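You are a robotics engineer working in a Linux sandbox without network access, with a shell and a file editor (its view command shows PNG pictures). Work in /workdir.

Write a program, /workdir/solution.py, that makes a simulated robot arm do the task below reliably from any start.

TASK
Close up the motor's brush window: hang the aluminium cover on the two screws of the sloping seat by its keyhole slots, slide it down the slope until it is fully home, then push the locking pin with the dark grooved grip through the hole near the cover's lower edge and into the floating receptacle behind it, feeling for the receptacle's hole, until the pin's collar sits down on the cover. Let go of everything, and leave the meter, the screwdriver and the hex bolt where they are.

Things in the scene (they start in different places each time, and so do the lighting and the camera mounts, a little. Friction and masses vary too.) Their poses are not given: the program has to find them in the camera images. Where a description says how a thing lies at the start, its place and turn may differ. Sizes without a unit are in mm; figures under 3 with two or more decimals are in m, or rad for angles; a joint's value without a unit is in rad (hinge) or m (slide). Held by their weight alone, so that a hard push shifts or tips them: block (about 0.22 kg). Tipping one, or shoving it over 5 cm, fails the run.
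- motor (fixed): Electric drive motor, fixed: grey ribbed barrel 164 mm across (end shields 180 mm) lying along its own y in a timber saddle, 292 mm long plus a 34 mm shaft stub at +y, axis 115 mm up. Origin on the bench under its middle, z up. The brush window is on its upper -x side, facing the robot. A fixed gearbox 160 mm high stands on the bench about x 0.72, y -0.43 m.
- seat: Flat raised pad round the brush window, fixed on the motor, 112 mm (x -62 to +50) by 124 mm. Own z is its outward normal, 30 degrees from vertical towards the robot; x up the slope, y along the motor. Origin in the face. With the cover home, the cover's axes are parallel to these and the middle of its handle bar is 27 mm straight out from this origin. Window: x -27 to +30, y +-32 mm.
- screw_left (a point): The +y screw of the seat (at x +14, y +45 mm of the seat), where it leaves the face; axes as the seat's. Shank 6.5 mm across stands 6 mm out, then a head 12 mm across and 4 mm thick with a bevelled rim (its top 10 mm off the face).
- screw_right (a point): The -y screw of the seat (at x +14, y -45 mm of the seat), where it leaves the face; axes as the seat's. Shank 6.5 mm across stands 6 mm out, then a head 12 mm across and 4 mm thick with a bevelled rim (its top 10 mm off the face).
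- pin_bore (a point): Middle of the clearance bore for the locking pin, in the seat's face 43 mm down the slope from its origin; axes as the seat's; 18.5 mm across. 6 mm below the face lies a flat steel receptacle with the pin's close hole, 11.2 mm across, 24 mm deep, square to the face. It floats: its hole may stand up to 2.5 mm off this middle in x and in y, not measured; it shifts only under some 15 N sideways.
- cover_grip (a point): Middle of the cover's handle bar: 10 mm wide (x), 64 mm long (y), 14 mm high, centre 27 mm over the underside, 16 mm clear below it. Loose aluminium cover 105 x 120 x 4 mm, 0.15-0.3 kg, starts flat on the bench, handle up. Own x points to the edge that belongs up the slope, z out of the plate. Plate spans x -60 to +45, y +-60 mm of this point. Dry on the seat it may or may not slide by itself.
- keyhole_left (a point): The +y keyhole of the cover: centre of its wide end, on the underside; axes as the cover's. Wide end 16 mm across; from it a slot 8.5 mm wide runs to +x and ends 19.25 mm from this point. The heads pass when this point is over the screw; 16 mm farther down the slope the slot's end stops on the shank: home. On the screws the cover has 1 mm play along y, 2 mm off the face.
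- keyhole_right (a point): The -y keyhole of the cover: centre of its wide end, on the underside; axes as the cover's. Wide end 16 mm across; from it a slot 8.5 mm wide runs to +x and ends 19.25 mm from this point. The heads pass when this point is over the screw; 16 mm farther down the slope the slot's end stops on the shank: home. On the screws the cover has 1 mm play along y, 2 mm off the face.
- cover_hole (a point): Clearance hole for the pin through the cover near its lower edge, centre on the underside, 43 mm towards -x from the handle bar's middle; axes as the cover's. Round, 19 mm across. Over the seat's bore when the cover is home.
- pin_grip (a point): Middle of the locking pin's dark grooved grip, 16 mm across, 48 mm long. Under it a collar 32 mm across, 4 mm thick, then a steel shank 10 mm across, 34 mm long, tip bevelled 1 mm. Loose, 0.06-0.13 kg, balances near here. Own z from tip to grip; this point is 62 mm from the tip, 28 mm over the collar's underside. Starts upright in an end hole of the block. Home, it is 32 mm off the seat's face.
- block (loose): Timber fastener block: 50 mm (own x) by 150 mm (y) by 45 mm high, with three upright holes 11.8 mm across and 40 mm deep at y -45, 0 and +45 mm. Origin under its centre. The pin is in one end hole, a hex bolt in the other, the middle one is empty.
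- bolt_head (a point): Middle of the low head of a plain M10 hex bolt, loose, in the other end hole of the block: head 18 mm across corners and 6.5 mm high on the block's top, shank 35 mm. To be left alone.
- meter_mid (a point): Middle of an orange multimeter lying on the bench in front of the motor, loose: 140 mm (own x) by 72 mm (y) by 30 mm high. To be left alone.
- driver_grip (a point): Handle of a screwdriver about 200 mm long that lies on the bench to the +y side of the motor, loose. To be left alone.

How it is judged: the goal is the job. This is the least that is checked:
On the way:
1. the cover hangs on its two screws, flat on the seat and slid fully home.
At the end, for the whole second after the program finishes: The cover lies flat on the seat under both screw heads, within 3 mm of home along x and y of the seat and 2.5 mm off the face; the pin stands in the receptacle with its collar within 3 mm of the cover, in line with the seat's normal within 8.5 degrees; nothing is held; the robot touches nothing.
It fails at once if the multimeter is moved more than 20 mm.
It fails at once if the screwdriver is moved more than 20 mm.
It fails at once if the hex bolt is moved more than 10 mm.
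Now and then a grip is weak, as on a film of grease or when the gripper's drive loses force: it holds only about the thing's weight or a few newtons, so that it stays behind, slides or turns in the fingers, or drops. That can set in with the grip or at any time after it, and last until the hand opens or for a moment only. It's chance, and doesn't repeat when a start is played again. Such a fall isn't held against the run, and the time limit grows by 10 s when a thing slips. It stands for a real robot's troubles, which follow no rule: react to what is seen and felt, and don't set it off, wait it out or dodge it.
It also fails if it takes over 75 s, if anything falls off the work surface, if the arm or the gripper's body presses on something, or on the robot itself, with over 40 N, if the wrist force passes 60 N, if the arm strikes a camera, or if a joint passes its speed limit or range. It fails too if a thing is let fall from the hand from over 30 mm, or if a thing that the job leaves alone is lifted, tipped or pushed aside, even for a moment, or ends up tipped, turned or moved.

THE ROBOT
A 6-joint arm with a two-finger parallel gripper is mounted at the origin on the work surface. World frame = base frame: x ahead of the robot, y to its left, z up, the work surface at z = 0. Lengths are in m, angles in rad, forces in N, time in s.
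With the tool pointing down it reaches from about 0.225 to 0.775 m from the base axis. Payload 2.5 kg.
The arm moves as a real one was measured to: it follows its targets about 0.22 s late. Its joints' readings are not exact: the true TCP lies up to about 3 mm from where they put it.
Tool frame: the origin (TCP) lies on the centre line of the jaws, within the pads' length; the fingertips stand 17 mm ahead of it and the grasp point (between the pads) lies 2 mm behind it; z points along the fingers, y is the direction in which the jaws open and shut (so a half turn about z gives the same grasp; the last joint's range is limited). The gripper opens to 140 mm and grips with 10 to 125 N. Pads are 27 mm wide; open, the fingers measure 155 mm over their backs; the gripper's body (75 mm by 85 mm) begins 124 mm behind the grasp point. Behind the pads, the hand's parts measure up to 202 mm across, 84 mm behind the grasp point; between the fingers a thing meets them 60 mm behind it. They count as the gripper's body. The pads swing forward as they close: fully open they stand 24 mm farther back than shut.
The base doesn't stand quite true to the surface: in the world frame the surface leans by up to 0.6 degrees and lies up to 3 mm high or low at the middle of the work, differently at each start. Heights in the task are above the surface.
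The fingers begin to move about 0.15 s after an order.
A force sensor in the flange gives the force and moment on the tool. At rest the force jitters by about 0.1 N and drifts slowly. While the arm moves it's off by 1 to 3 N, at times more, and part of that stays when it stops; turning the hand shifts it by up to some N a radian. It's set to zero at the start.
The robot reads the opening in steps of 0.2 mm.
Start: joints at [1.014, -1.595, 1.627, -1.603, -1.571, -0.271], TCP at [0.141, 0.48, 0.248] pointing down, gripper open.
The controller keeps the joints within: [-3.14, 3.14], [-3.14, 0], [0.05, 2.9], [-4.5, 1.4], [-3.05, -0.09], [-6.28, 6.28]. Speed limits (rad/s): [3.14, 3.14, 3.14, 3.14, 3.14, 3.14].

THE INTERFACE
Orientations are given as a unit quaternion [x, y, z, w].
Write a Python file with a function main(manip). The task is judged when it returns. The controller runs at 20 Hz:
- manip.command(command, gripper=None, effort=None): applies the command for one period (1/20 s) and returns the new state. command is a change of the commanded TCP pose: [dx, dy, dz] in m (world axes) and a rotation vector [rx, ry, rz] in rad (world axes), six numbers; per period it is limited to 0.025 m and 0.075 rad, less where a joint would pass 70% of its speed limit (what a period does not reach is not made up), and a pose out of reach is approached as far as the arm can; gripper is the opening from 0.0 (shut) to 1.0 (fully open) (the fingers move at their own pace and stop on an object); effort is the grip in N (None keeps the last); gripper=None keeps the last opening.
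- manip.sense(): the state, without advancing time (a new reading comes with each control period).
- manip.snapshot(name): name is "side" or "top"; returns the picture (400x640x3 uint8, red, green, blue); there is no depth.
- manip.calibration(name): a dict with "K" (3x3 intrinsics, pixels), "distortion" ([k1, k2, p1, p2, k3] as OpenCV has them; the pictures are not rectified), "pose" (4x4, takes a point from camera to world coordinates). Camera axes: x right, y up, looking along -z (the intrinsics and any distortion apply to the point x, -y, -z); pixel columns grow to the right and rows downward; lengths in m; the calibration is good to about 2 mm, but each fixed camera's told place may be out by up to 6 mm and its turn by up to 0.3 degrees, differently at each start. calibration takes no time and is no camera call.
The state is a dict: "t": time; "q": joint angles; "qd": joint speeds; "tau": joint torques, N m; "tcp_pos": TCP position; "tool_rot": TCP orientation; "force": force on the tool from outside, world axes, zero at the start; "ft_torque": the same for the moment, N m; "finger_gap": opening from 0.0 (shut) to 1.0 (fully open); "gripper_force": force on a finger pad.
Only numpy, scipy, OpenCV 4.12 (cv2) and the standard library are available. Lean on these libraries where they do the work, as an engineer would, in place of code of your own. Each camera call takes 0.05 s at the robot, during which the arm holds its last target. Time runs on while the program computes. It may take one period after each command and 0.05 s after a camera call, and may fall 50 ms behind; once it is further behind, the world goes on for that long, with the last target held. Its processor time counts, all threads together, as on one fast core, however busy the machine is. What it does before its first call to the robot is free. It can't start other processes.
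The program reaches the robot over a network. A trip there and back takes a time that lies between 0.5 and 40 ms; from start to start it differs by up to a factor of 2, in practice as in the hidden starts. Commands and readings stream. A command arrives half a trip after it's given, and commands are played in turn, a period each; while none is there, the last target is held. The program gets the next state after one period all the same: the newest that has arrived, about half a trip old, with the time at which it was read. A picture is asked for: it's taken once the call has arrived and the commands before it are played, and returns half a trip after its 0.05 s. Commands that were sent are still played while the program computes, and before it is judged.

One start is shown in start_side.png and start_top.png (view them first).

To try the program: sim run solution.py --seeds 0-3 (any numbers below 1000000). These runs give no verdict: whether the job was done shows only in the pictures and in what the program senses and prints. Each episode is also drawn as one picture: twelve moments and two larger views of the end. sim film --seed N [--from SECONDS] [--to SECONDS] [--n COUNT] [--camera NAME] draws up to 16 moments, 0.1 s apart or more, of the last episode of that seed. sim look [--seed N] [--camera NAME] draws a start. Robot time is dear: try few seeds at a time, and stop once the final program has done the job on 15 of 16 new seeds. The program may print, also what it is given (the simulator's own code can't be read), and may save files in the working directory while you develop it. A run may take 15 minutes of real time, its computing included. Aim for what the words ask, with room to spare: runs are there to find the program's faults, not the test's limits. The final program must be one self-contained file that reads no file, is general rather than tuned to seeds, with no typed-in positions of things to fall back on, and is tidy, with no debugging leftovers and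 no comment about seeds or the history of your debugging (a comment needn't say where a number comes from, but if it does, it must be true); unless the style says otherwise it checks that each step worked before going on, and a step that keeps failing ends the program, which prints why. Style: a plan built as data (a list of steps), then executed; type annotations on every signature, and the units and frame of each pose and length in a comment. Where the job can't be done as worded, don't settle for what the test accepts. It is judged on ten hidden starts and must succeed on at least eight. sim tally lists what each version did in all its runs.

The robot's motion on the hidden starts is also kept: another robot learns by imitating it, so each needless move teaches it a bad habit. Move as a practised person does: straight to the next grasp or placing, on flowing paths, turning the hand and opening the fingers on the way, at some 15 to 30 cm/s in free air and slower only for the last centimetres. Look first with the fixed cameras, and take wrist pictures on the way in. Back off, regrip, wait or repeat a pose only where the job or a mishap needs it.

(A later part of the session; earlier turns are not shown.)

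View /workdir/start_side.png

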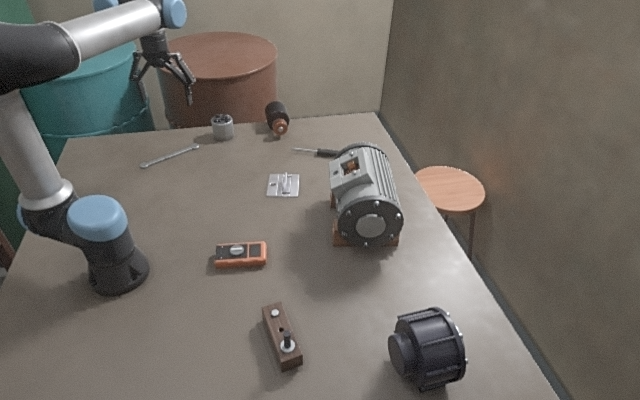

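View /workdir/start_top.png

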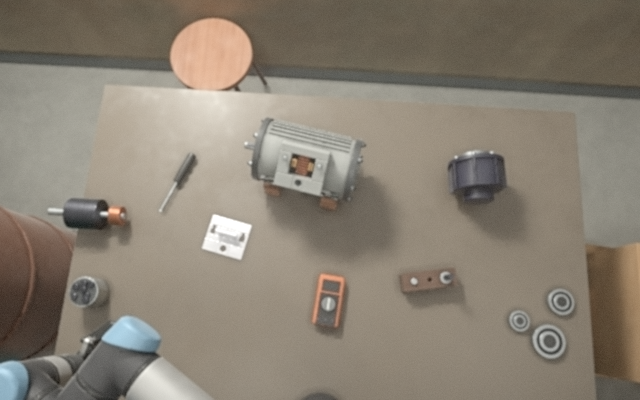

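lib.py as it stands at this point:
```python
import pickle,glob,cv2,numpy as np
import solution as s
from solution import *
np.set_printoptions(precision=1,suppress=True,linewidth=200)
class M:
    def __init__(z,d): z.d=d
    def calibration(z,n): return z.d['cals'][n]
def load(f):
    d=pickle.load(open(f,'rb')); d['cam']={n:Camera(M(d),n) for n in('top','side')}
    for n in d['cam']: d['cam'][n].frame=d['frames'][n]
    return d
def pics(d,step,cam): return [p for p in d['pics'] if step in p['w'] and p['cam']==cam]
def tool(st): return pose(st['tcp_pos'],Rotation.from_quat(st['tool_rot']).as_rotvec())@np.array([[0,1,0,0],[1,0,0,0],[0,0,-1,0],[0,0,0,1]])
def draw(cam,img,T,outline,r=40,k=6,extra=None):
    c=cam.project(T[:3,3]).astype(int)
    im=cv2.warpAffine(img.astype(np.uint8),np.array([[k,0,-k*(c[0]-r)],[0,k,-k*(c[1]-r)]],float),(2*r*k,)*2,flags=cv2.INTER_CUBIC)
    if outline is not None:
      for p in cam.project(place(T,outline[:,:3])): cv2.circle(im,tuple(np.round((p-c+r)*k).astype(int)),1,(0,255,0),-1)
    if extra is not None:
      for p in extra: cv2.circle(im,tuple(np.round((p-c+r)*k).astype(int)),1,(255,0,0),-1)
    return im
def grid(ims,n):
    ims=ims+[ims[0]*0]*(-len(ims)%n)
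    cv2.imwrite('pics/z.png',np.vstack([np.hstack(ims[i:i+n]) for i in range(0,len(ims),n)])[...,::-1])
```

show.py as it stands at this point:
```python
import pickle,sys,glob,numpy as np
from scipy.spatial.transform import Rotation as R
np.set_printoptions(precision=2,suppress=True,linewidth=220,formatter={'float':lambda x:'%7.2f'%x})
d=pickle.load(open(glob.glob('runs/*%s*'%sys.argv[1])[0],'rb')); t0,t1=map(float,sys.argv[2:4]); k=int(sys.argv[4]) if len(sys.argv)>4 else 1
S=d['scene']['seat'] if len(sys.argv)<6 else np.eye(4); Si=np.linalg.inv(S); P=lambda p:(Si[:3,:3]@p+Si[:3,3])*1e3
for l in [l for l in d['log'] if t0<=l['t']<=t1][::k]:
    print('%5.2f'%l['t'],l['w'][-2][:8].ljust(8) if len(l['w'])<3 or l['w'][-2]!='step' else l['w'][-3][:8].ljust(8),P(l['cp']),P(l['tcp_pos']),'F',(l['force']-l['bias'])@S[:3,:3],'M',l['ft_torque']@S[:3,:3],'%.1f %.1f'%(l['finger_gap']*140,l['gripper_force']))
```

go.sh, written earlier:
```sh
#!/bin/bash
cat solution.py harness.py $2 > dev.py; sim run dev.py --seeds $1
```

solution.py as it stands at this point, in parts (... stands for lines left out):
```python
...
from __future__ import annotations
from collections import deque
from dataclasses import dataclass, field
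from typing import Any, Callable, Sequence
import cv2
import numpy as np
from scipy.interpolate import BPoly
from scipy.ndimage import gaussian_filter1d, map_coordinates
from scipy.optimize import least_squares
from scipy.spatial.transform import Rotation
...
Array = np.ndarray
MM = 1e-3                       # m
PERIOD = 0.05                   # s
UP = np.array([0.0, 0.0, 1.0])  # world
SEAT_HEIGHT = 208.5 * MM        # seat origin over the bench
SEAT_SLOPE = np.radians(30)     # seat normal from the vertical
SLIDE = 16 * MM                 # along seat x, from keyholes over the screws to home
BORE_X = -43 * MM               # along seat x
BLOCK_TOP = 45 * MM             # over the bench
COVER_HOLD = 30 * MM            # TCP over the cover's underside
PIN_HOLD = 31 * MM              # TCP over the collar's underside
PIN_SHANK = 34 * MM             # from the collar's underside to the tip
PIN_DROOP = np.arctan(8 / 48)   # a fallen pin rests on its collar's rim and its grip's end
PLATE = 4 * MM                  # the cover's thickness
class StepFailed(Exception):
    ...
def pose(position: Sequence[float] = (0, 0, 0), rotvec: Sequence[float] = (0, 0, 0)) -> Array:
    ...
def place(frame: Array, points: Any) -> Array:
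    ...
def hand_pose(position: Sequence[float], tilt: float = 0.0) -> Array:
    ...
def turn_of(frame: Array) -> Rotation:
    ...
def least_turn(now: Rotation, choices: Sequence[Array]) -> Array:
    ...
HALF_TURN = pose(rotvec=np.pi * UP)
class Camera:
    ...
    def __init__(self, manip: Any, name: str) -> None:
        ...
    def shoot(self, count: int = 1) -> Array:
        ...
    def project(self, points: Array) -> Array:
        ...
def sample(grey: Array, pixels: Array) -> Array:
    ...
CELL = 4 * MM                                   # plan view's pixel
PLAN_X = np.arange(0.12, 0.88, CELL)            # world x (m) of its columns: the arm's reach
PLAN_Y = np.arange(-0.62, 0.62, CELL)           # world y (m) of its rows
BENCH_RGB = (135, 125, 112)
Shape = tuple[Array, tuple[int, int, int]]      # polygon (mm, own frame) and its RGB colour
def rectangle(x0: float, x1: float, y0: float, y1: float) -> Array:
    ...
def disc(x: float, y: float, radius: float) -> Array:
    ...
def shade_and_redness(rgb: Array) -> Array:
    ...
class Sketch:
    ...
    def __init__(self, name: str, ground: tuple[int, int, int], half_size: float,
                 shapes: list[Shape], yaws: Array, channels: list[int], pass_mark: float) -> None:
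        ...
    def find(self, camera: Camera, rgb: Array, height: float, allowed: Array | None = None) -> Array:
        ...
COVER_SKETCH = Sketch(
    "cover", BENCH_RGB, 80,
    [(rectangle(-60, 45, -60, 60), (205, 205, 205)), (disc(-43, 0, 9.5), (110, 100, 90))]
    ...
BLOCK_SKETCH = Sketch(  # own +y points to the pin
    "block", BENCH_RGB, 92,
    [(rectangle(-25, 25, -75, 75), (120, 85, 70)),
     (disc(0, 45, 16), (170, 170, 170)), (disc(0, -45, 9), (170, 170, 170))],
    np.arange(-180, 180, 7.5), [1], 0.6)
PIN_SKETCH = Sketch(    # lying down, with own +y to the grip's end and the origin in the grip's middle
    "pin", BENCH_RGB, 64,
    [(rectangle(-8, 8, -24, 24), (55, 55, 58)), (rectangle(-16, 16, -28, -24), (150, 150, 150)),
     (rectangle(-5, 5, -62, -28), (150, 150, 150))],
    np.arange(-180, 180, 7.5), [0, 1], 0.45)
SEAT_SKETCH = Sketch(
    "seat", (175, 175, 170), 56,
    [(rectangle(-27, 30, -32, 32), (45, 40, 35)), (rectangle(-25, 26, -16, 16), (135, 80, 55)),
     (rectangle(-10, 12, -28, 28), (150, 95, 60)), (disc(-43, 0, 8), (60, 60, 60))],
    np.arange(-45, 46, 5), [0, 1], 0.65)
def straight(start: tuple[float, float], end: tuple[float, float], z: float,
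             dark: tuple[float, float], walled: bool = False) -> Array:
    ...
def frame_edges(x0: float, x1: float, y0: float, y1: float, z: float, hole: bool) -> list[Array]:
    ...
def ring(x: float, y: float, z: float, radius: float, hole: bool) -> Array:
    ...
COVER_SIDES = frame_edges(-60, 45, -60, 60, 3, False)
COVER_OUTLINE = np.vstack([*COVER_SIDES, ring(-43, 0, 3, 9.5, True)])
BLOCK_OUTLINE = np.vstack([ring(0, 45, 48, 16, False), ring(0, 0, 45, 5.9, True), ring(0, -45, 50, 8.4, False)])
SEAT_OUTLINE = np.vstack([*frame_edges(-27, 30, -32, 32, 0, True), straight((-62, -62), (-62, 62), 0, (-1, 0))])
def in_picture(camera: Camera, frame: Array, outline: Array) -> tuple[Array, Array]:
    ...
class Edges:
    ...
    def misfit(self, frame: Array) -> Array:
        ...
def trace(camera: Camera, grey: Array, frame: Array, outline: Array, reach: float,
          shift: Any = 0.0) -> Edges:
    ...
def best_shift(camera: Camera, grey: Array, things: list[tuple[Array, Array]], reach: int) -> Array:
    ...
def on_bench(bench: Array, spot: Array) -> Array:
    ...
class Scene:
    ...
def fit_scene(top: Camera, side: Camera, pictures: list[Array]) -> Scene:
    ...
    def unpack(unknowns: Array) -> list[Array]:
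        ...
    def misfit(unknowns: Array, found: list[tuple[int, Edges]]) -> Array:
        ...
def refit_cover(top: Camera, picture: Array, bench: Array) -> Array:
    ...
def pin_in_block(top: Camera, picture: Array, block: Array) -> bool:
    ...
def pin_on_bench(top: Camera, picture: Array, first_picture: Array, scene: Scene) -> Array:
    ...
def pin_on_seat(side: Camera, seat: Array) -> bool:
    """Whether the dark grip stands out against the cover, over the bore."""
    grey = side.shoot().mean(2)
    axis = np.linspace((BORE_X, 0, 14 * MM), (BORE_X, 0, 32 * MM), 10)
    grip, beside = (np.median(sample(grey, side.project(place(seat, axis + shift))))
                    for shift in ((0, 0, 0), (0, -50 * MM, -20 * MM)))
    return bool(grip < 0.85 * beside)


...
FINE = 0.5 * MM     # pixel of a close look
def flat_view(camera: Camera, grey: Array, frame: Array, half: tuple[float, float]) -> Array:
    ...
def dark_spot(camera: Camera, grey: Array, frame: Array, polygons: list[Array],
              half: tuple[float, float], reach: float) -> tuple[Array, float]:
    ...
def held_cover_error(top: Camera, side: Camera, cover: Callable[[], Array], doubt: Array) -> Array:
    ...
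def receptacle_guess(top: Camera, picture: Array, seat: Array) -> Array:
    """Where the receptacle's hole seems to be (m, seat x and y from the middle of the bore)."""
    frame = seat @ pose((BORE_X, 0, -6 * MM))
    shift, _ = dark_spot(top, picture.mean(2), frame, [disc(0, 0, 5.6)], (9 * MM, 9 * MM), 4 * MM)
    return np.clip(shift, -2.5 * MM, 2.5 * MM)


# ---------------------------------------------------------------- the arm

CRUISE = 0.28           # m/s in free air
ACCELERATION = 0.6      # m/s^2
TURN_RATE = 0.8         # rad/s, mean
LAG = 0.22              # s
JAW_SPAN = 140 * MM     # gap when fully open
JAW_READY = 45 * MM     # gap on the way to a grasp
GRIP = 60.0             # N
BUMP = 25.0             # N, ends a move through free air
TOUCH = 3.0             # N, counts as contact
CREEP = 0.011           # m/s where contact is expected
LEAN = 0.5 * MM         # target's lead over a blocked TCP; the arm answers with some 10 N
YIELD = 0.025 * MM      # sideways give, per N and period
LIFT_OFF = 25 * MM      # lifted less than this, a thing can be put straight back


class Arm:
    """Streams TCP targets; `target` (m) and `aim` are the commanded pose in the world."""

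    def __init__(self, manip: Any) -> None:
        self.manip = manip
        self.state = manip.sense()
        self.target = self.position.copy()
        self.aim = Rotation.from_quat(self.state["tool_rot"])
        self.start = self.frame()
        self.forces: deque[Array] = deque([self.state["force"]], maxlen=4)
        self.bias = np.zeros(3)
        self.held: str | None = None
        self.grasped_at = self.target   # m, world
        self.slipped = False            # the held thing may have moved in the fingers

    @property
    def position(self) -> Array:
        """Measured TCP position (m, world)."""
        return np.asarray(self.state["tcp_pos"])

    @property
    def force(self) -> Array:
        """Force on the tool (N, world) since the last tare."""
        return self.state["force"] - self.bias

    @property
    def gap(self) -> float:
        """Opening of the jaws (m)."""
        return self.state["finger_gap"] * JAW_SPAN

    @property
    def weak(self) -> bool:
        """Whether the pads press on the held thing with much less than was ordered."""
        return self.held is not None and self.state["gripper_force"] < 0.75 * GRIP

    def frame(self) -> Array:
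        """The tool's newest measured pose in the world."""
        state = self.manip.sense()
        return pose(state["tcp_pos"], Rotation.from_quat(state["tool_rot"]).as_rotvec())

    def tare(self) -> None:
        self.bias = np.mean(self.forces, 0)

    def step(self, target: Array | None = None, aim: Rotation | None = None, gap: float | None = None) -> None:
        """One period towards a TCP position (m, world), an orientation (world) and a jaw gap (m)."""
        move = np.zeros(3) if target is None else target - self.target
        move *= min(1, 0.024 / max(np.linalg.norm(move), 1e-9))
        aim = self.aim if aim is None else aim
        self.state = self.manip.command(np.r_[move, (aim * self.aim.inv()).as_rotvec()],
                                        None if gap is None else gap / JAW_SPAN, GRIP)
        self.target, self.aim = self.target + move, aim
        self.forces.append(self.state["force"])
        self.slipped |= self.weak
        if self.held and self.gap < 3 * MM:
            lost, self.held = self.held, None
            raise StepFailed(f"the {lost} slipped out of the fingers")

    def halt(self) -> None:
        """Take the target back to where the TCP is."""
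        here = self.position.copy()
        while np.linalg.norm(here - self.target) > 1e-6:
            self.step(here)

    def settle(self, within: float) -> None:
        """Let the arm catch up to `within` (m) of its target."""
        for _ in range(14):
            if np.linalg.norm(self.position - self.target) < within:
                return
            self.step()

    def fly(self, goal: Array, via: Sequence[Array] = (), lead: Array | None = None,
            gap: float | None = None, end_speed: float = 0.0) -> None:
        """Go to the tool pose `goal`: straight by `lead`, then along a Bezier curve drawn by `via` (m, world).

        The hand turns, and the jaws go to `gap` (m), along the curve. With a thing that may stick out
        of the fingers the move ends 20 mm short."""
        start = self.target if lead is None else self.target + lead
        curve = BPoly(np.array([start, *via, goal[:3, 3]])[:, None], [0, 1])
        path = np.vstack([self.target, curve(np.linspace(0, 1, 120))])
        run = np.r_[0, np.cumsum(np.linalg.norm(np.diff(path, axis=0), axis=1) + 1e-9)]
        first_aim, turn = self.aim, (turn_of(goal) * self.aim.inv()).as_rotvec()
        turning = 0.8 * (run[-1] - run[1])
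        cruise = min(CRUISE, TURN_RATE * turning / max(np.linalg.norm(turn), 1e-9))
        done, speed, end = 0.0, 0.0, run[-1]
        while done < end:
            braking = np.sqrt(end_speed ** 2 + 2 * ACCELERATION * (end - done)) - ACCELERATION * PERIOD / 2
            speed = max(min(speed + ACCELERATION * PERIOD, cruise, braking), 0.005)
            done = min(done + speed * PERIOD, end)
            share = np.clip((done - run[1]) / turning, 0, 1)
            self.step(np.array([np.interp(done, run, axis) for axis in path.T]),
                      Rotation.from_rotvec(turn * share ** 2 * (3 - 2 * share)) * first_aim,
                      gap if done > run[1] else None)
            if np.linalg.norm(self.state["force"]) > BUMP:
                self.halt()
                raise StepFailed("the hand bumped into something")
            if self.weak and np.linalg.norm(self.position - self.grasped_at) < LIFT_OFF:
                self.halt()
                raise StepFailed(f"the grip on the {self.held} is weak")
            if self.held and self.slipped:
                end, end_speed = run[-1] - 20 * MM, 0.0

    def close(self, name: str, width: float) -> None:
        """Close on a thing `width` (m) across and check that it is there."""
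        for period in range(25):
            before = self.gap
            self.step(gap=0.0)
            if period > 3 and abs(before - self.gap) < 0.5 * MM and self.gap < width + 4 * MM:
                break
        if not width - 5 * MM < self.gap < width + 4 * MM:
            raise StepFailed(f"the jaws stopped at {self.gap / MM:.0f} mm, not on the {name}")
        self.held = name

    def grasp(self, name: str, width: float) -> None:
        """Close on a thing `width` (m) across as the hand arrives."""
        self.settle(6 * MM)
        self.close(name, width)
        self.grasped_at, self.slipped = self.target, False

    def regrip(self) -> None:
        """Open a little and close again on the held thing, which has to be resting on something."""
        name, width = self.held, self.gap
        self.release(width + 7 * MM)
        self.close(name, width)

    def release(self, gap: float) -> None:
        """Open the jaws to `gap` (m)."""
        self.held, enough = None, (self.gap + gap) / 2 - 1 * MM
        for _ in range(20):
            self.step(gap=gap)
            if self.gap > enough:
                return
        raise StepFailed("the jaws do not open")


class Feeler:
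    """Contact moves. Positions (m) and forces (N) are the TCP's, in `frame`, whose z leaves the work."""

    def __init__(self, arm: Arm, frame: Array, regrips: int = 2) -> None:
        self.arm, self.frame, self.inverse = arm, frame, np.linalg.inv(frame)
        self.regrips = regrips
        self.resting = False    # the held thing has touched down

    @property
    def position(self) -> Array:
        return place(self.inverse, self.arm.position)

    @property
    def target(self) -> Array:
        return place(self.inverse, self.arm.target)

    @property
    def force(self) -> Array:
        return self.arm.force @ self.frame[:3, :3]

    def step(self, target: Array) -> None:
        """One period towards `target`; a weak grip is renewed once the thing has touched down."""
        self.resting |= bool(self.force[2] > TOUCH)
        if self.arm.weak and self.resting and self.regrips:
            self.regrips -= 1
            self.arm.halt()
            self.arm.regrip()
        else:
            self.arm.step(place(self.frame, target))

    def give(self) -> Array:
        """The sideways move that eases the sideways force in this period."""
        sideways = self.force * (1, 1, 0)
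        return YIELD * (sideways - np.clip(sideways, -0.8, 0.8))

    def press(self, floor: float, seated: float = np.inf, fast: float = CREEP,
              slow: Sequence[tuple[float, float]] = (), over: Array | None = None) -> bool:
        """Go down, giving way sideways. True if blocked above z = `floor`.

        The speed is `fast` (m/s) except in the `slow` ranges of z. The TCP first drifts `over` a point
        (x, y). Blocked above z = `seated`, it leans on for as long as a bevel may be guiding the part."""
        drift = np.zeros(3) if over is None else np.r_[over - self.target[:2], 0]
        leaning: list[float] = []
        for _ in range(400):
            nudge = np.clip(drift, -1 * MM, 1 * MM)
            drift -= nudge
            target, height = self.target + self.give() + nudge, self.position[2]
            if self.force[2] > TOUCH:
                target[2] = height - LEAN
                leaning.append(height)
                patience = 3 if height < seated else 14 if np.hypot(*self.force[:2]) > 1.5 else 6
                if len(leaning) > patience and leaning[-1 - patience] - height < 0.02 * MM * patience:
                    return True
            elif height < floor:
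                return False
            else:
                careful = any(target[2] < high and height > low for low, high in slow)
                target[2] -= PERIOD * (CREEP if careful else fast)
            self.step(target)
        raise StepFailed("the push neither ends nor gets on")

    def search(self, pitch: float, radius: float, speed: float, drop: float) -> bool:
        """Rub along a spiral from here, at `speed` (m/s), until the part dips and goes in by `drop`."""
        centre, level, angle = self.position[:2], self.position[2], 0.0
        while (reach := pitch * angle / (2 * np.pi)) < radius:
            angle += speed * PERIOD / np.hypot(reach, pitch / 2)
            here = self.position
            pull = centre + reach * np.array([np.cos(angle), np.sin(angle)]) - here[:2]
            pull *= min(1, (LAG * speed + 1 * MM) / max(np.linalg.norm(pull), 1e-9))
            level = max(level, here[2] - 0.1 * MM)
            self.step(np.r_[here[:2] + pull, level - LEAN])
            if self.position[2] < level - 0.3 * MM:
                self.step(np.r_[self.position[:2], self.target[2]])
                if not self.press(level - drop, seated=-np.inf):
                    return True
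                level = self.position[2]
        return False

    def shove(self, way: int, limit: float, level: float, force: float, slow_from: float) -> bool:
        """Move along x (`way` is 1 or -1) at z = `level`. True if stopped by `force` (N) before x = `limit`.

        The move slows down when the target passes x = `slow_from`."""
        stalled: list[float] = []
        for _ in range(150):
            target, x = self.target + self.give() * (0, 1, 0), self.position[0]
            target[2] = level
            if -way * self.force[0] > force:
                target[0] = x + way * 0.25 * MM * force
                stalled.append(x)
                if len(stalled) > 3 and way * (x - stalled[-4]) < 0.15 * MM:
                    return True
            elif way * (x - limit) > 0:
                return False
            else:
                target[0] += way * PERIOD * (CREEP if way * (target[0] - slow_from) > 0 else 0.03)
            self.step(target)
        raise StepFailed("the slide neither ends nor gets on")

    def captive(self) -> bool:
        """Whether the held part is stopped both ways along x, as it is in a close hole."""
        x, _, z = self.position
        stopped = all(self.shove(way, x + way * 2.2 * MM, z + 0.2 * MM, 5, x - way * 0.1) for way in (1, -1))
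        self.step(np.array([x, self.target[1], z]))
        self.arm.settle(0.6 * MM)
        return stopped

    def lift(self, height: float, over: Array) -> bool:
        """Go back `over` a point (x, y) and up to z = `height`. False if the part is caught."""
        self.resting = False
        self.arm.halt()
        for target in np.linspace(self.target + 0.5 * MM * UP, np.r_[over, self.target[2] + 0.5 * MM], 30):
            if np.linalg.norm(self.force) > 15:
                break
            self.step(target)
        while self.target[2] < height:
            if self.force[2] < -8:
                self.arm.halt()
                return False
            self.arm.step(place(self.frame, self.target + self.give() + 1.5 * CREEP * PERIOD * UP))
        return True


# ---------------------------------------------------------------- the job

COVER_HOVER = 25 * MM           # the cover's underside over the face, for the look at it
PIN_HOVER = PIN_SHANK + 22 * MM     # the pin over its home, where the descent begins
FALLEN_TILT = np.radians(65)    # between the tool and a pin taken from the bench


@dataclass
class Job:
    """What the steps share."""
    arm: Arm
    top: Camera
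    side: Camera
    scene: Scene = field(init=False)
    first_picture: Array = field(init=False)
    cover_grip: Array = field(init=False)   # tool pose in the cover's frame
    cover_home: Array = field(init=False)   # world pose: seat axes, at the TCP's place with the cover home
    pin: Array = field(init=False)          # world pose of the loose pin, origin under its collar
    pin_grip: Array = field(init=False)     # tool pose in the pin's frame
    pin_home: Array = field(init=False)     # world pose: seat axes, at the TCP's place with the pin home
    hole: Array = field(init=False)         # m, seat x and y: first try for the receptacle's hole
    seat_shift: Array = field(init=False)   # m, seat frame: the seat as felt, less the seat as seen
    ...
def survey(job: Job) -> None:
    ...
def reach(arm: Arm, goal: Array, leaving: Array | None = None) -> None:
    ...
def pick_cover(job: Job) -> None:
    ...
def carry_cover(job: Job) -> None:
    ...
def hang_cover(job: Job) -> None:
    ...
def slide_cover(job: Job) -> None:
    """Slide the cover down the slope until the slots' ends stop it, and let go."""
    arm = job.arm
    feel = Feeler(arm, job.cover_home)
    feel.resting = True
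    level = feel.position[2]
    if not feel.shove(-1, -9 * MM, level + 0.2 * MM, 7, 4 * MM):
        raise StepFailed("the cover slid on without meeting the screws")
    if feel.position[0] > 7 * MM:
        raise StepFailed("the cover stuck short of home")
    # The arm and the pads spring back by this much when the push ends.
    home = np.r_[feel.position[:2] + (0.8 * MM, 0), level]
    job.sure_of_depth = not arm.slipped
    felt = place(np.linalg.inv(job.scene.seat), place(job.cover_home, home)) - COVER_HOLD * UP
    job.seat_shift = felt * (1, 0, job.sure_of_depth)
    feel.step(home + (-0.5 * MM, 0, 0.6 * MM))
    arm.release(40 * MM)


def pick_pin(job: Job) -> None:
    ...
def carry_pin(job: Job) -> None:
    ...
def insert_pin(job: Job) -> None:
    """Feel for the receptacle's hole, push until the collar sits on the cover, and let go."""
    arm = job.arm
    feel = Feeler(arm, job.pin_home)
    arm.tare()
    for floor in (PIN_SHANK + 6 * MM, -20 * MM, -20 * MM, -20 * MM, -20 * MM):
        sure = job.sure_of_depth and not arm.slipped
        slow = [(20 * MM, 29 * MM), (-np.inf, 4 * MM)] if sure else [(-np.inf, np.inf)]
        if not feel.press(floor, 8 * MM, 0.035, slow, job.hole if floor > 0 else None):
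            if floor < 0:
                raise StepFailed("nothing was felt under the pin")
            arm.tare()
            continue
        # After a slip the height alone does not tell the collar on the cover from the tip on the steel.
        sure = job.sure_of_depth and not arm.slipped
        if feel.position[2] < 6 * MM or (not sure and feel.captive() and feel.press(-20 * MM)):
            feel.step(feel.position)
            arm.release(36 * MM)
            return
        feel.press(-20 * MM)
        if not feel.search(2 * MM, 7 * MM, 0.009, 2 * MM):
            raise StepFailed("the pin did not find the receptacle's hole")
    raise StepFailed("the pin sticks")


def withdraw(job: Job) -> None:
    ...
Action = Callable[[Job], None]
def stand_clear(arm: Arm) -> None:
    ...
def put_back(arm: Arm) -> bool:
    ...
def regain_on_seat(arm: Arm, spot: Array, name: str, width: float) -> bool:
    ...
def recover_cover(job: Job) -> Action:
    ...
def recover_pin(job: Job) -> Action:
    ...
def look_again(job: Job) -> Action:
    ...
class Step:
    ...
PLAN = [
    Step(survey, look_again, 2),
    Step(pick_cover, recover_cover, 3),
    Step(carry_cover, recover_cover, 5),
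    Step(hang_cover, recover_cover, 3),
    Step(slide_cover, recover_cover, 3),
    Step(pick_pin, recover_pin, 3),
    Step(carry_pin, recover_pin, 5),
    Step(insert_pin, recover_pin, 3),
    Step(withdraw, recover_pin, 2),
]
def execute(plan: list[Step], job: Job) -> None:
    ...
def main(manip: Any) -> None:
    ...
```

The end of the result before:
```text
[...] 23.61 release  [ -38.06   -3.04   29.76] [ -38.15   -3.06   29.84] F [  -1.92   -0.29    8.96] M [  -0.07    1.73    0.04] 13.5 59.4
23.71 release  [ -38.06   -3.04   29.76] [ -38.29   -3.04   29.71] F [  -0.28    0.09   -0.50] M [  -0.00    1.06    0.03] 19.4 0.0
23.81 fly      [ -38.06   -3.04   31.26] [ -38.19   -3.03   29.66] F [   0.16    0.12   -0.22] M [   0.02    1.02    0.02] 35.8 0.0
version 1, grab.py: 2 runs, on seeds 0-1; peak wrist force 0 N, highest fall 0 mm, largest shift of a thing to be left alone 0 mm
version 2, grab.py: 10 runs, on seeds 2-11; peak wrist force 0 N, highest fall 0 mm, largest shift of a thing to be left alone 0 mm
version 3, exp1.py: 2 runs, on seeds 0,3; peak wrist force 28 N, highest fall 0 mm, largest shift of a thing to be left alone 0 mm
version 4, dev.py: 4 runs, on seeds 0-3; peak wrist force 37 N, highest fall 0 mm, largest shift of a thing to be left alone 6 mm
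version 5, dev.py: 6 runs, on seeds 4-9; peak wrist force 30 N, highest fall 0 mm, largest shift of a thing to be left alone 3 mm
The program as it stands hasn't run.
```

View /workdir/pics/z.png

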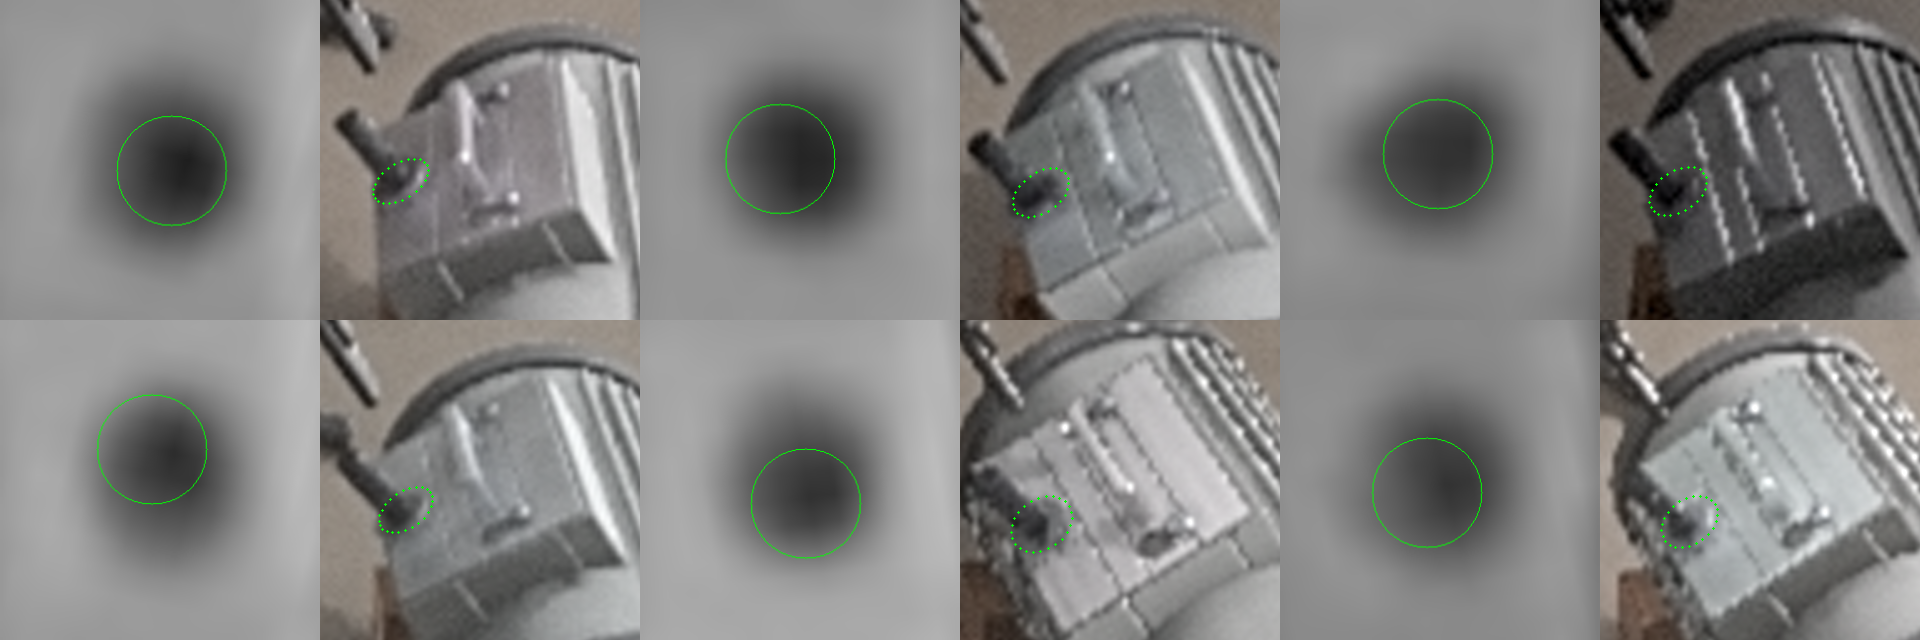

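```bash
cd /workdir; python3 - <<'E'
s=open('solution.py').read()
a=s.index("    axis = np.linspace((BORE_X, 0, 14"); b=s.index("    return bool(grip < 0.85")
s=s[:a]+'''    axis = np.linspace((BORE_X, 0, 10 * MM), (BORE_X, 0, 30 * MM), 10)
    plate = np.linspace((BORE_X, -25 * MM, PLATE), (BORE_X + 15 * MM, -50 * MM, PLATE), 10)
    grip, beside = (np.median(sample(grey, side.project(place(seat, line)))) for line in (axis, plate))
'''+s[b:]
s=s.replace('''    return np.clip(shift, -2.5 * MM, 2.5 * MM)''','''    # The bore's dim wall and floor blur into the spot: it lies a little up the slope and moves less than the hole.
    return np.clip(1.7 * (shift - (0.85 * MM, 0)), -2 * MM, 2 * MM)''')
s=s.replace("self.position[2], 0.0\n        while (reach","self.position[2], 3.0\n        while (reach")
s=s.replace("angle += speed * PERIOD / np.hypot(reach, pitch / 2)","angle += speed * PERIOD / np.hypot(reach, pitch / 3)")
a=s.index("        slow = [(20 * MM, 29"); b=s.index("        if not feel.search(2 * MM")
s=s[:a]+'''        slow = [(16 * MM, 29 * MM), (-np.inf, 5 * MM)] if sure else [(-np.inf, np.inf)]
        if not feel.press(floor, 11 * MM, 0.035, slow, job.hole if floor > 0 else None):
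            if floor < 0:
                raise StepFailed("nothing was felt under the pin")
            arm.tare()
            continue
        if job.sure_of_depth and not arm.slipped:
            home = feel.position[2] < 11 * MM
        else:
            # The height alone no longer tells the collar on the cover from the tip on the receptacle.
            home = feel.position[2] < 5 * MM or feel.captive()
            feel.press(-20 * MM)
        if home:
            feel.step(feel.position)
            arm.release(36 * MM)
            return
'''+s[b:]
open('solution.py','w').write(s)
E
cat > v3.py <<'E'
from lib import *
import sys
for f in sorted(glob.glob('runs/*'))[int(sys.argv[1]):]:
    d=load(f); p=pics(d,'withdraw','side')
    if not p: continue
    cam=d['cam']['side']; S=d['scene']['seat']; g=p[0]['im'].mean(2)
    axis = np.linspace((BORE_X, 0, 10 * MM), (BORE_X, 0, 30 * MM), 10)
    plate = np.linspace((BORE_X, -25 * MM, PLATE), (BORE_X + 15 * MM, -50 * MM, PLATE), 10)
    a,b=(np.median(sample(g, cam.project(place(S, line)))) for line in (axis, plate))
    B=d['scene']['block']; g0=np.mean([q['im'] for q in pics(d,'survey','side')],0)
    r=[]
    for y in(-45,0):
        F=B@pose((0,y*MM,.048))
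        v0=flat_view(cam,g0.mean(2),F,(.016,.016)); v1=flat_view(cam,g,F,(.026,.026))
        _,sc,_,l=cv2.minMaxLoc(cv2.matchTemplate(v1,v0,cv2.TM_CCOEFF_NORMED)); r.append(np.r_[np.array(l)*.5-10,sc])
    print(f,'ratio %.2f'%(a/b),'bolt',r[0],'mid',r[1],'shift',d['extra']['seat_shift']*1e3,'by %.2f'%B[1,3])
E
python3 v3.py 0
cat > drop.py <<'E'
_cnt={}
def _HOOK(p,w,g,e):
    k=w[1] if len(w)>1 else ''; _cnt[k]=_cnt.get(k,0)+1
    for name,n in _DROPS:
        if k==name and n<=_cnt[k]<n+4: return (0.2,e)
        if k==name and _cnt[k]==n+4: return (0.0,e)
    return g,e
E
(cat drop.py; echo "_DROPS=[('carry_cover',17),('carry_pin',19)]") > h1.py; ./go.sh 10-12 h1.py
```

```text
runs/223613_06610749.pkl ratio 0.59 bolt [ 0.  -0.5  0.9] mid [-3.5  2.   0.7] shift [ 5.2  0.  -1.9] by 0.26
runs/223613_06631294.pkl ratio 0.58 bolt [0. 0. 1.] mid [0. 0. 1.] shift [ 1.6  0.  -0.9] by -0.26
runs/223614_06371260.pkl ratio 0.63 bolt [0. 0. 1.] mid [0.  0.  0.9] shift [ 3.  -0.  -1.7] by -0.25
runs/223632_06570694.pkl ratio 0.67 bolt [-0.5 -2.   0.9] mid [-0.5  7.5  0.7] shift [4.9 0.  0.4] by 0.35
runs/223669_06511282.pkl ratio 0.45 bolt [ 0.5 -0.5  1. ] mid [0. 0. 1.] shift [-0.1 -0.   2.5] by -0.24
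runs/223672_06361319.pkl ratio 0.73 bolt [0. 0. 1.] mid [0. 0. 1.] shift [ 2.5 -0.  -0.7] by -0.26
seed 10: ran (47.51 s, 1.1 s of it while the program computed)
  peaks (forces smoothed over 0.04 s; joint_speed as a share of its limit): {'wrist_N': 26.16, 'joint_speed': 0.53}
  printed:
    carry_cover: the cover slipped out of the fingers
    carry_pin: the pin slipped out of the fingers
    Done: the cover is home and the pin is in.
    runs/223825_06850829.pkl pick_cover@0.9 carry_cover@4.9 recover_cover@6.2 pick_cover@10.7 carry_cover@14.6 hang_cover@16.6 slide_cover@18.9 pick_pin@20.5 carry_pin@23.4 recover_pin@24.8 pick_pin@28.6 carry_pin@33.6 insert_pin@38.0 withdraw@45.3
    ['WEAK carry_cover@5.88 0N', 'end @6.23 0N', 'WEAK carry_pin@24.45 0N', 'end @24.80 0N'] peak 28 at 42.5
    {'hole': [-0.6, 0.0], 'seat_shift': [2.5, 0.0, -0.7]}
seed 11: ran (33.0 s, 1.71 s of it while the program computed)
  peaks (forces smoothed over 0.04 s; joint_speed as a share of its limit): {'wrist_N': 17.06, 'joint_speed': 0.25}
  printed:
    carry_cover: the cover slipped out of the fingers
    carry_pin: the pin slipped out of the fingers
    carry_pin: the pin is not to be seen (best match 0.34)
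    carry_pin: the pin is not to be seen (best match 0.33)
    carry_pin: the pin is not to be seen (best match 0.33)
    carry_pin: the pin is not to be seen (best match 0.33)
    Giving up: carry_pin keeps failing.
    runs/223803_06321276.pkl pick_cover@1.0 carry_cover@3.5 recover_cover@4.8 pick_cover@8.2 carry_cover@10.9 hang_cover@13.3 slide_cover@15.4 pick_pin@16.9 carry_pin@19.6 recover_pin@21.0
    ['WEAK carry_cover@4.43 0N', 'end @4.78 0N', 'WEAK carry_pin@20.69 0N', 'end @21.04 0N'] peak 21 at 15.2
    {'hole': [0.3, -0.8], 'seat_shift': [2.7, -0.0, 0.1]}
seed 12: ran (35.69 s, 1.57 s of it while the program computed)
  peaks (forces smoothed over 0.04 s; joint_speed as a share of its limit): {'wrist_N': 17.12, 'joint_speed': 0.3}
  printed:
    carry_cover: the cover slipped out of the fingers
    carry_pin: the pin slipped out of the fingers
    carry_pin: the pin is not to be seen (best match 0.41)
    carry_pin: the pin is not to be seen (best match 0.41)
    carry_pin: the pin is not to be seen (best match 0.41)
    carry_pin: the pin is not to be seen (best match 0.41)
    Giving up: carry_pin keeps failing.
    runs/223802_06350806.pkl pick_cover@0.8 carry_cover@4.9 recover_cover@6.2 pick_cover@10.4 carry_cover@14.3 hang_cover@16.5 slide_cover@18.7 pick_pin@20.4 carry_pin@23.0 recover_pin@24.4
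    ['WEAK carry_cover@5.85 0N', 'end @6.20 0N', 'WEAK carry_pin@24.06 0N', 'end @24.41 0N'] peak 19 at 18.6
    {'hole': [-0.6, 1.7], 'seat_shift': [5.6, 0.0, -2.4]}
seed 10 drawn, picture: /workdir/pics/film_27_10.png
seed 11 drawn, picture: /workdir/pics/film_27_11.png
seed 12 drawn, picture: /workdir/pics/film_27_12.png
3 run
```

```bash
cd /workdir; cat > v4.py <<'E'
from lib import *
ims=[]
for k in('223825','223803','223802'):
    d=load(glob.glob('runs/'+k+'*')[0]); ims.append(cv2.resize(pics(d,'recover_pin','top')[0]['im'][80:380,100:560],None,fx=2,fy=2,interpolation=cv2.INTER_CUBIC))
grid(ims,2)
E
python3 v4.py; python3 show.py 223825 38 45.5 4
```

View /workdir/pics/z.png

View /workdir/pics/film_27_10.png

```text
38.02 press    [ -41.14  -12.00   91.20] [ -41.88  -10.85  102.98] F [  -0.70   -0.11   -0.81] M [  -1.77    0.47    1.03] 11.3 59.9
38.23 press    [ -41.14  -12.00   89.00] [ -41.36  -11.80   93.39] F [   0.53    0.01   -0.43] M [  -1.72    0.47    1.06] 11.3 59.9
38.42 press    [ -41.14  -12.00   86.80] [ -41.23  -11.97   89.71] F [  -0.40   -0.23    0.27] M [  -1.70    0.46    1.03] 11.3 59.9
38.62 press    [ -41.14  -12.00   84.60] [ -41.21  -11.99   87.25] F [   0.11   -0.30    0.15] M [  -1.70    0.46    1.05] 11.3 59.9
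38.83 press    [ -41.14  -12.00   82.40] [ -41.21  -12.00   85.01] F [  -0.24   -0.18   -0.24] M [  -1.70    0.47    1.05] 11.3 59.9
39.02 press    [ -41.14  -12.00   80.20] [ -41.21  -12.00   82.81] F [   0.01    0.03   -0.15] M [  -1.69    0.47    1.06] 11.3 59.9
39.23 press    [ -41.14  -12.00   78.00] [ -41.20  -12.00   80.61] F [  -0.49    0.09    0.26] M [  -1.70    0.45    1.05] 11.3 59.9
39.42 press    [ -41.14  -12.00   75.80] [ -41.20  -12.00   78.40] F [   0.13    0.61    0.22] M [  -1.70    0.46    1.07] 11.3 59.9
39.62 press    [ -41.14  -12.00   73.60] [ -41.20  -12.00   76.21] F [  -0.29   -0.41    0.23] M [  -1.71    0.47    1.05] 11.3 59.9
39.83 press    [ -41.14  -12.00   71.40] [ -41.21  -12.00   74.00] F [   0.06    0.21   -0.07] M [  -1.70    0.46    1.05] 11.3 59.9
40.02 press    [ -41.14  -12.00   69.20] [ -41.21  -12.00   71.80] F [  -0.29   -0.23   -0.25] M [  -1.69    0.48    1.04] 11.3 59.9
40.23 press    [ -41.14  -12.00   67.00] [ -41.20  -11.99   69.61] F [   0.32   -0.02   -0.15] M [  -1.61    0.44    1.02] 11.3 59.9
40.42 press    [ -41.14  -12.00   64.80] [ -41.19  -11.98   67.41] F [   0.47    0.05   -0.02] M [  -1.59    0.44    1.00] 11.3 59.9
40.62 press    [ -41.14  -12.00   62.60] [ -41.20  -11.97   65.22] F [   0.57    0.49    0.51] M [  -1.60    0.43    1.02] 11.3 59.9
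40.83 press    [ -41.14  -12.00   60.40] [ -41.19  -11.97   63.02] F [   0.06    0.67    0.54] M [  -1.61    0.42    1.01] 11.3 59.9
41.02 press    [ -41.14  -12.00   58.20] [ -41.20  -11.97   60.81] F [   0.01    0.38    0.26] M [  -1.60    0.42    1.01] 11.3 59.9
41.23 press    [ -41.14  -12.00   56.00] [ -41.20  -11.97   58.61] F [   0.11   -0.17   -0.10] M [  -1.60    0.44    1.00] 11.3 59.9
41.42 press    [ -41.14  -12.00   53.80] [ -41.20  -11.97   56.41] F [  -0.10    0.08    0.29] M [  -1.59    0.43    1.00] 11.3 59.9
41.62 press    [ -41.14  -12.00   51.60] [ -41.20  -11.97   54.21] F [   0.09    0.16   -0.10] M [  -1.58    0.44    1.01] 11.3 59.9
41.83 press    [ -41.14  -12.00   49.40] [ -41.20  -11.96   52.02] F [  -0.14    0.23   -0.09] M [  -1.57    0.44    1.01] 11.3 59.9
42.02 press    [ -41.14  -12.00   47.20] [ -41.20  -11.96   49.82] F [   0.53    0.09   -0.26] M [  -1.58    0.45    1.02] 11.3 59.9
42.23 press    [ -41.14  -12.00   45.00] [ -41.20  -11.96   47.62] F [   0.37    0.35   -0.05] M [  -1.58    0.44    1.02] 11.3 59.9
42.42 press    [ -41.14  -12.03   45.65] [ -41.12  -11.87   45.97] F [  -2.14   -2.86   21.03] M [   4.60    0.70    1.78] 11.3 60.9
42.62 shove    [ -40.74  -12.24   46.13] [ -41.03  -11.88   45.98] F [  -2.20   -1.64   20.33] M [   4.48    0.71    1.80] 11.3 60.8
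42.83 shove    [ -38.54  -12.27   46.13] [ -40.65  -11.93   46.22] F [  -0.88   -0.33    8.83] M [   1.24    0.60    1.43] 11.3 60.2
43.02 shove    [ -36.34  -12.27   46.13] [ -39.49  -11.92   46.34] F [  -5.81    0.99    9.08] M [   1.29    1.47    2.86] 11.3 60.3
43.23 shove    [ -37.57  -12.26   46.13] [ -38.83  -11.82   46.38] F [  -8.47    0.69   10.39] M [   1.66    2.03    3.77] 11.3 60.6
43.42 shove    [ -39.23  -12.26   46.13] [ -38.83  -11.86   46.38] F [  -8.30    0.52    9.97] M [   1.60    1.97    3.67] 11.3 60.6
43.62 shove    [ -41.43  -12.26   46.13] [ -39.60  -11.92   46.35] F [  -3.60    1.31    6.44] M [   0.62    1.11    2.18] 11.3 60.2
43.83 shove    [ -43.63  -12.23   46.13] [ -40.96  -12.13   46.30] F [   1.36   -0.20    3.58] M [  -0.34    0.32    0.87] 11.3 60.0
44.02 shove    [ -45.83  -12.22   46.13] [ -42.77  -12.18   46.26] F [   4.78    1.88    0.32] M [  -1.11   -0.39   -0.26] 11.3 59.7
44.23 shove    [ -44.99  -12.08   46.13] [ -43.79  -12.20   46.36] F [   9.75    2.36    0.63] M [  -1.04   -1.31   -1.76] 11.3 59.8
44.42 settle   [ -41.02  -12.00   45.93] [ -43.73  -12.06   46.36] F [   9.07    2.14    0.67] M [  -1.00   -1.20   -1.57] 11.3 59.8
44.62 settle   [ -41.02  -12.00   45.93] [ -42.13  -11.85   46.24] F [   0.14    0.74    6.86] M [   0.57    0.44    1.16] 11.3 60.1
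44.83 press    [ -41.02  -12.00   45.75] [ -41.29  -11.87   46.24] F [  -0.84   -0.20    7.45] M [   0.71    0.59    1.43] 11.3 60.2
45.02 release  [ -41.16  -11.87   46.23] [ -41.11  -11.86   46.20] F [  -1.36   -0.51    9.20] M [   1.26    0.63    1.51] 11.3 60.3
45.23 release  [ -41.16  -11.87   46.23] [ -41.10  -11.90   46.17] F [   0.30   -0.01   -0.02] M [  -1.48    0.42    0.94] 27.4 0.0
45.42 fly      [ -41.16  -11.87   61.23] [ -41.24  -11.87   47.23] F [   0.90    0.06   -0.44] M [  -1.54    0.41    0.94] 36.0 0.0
```

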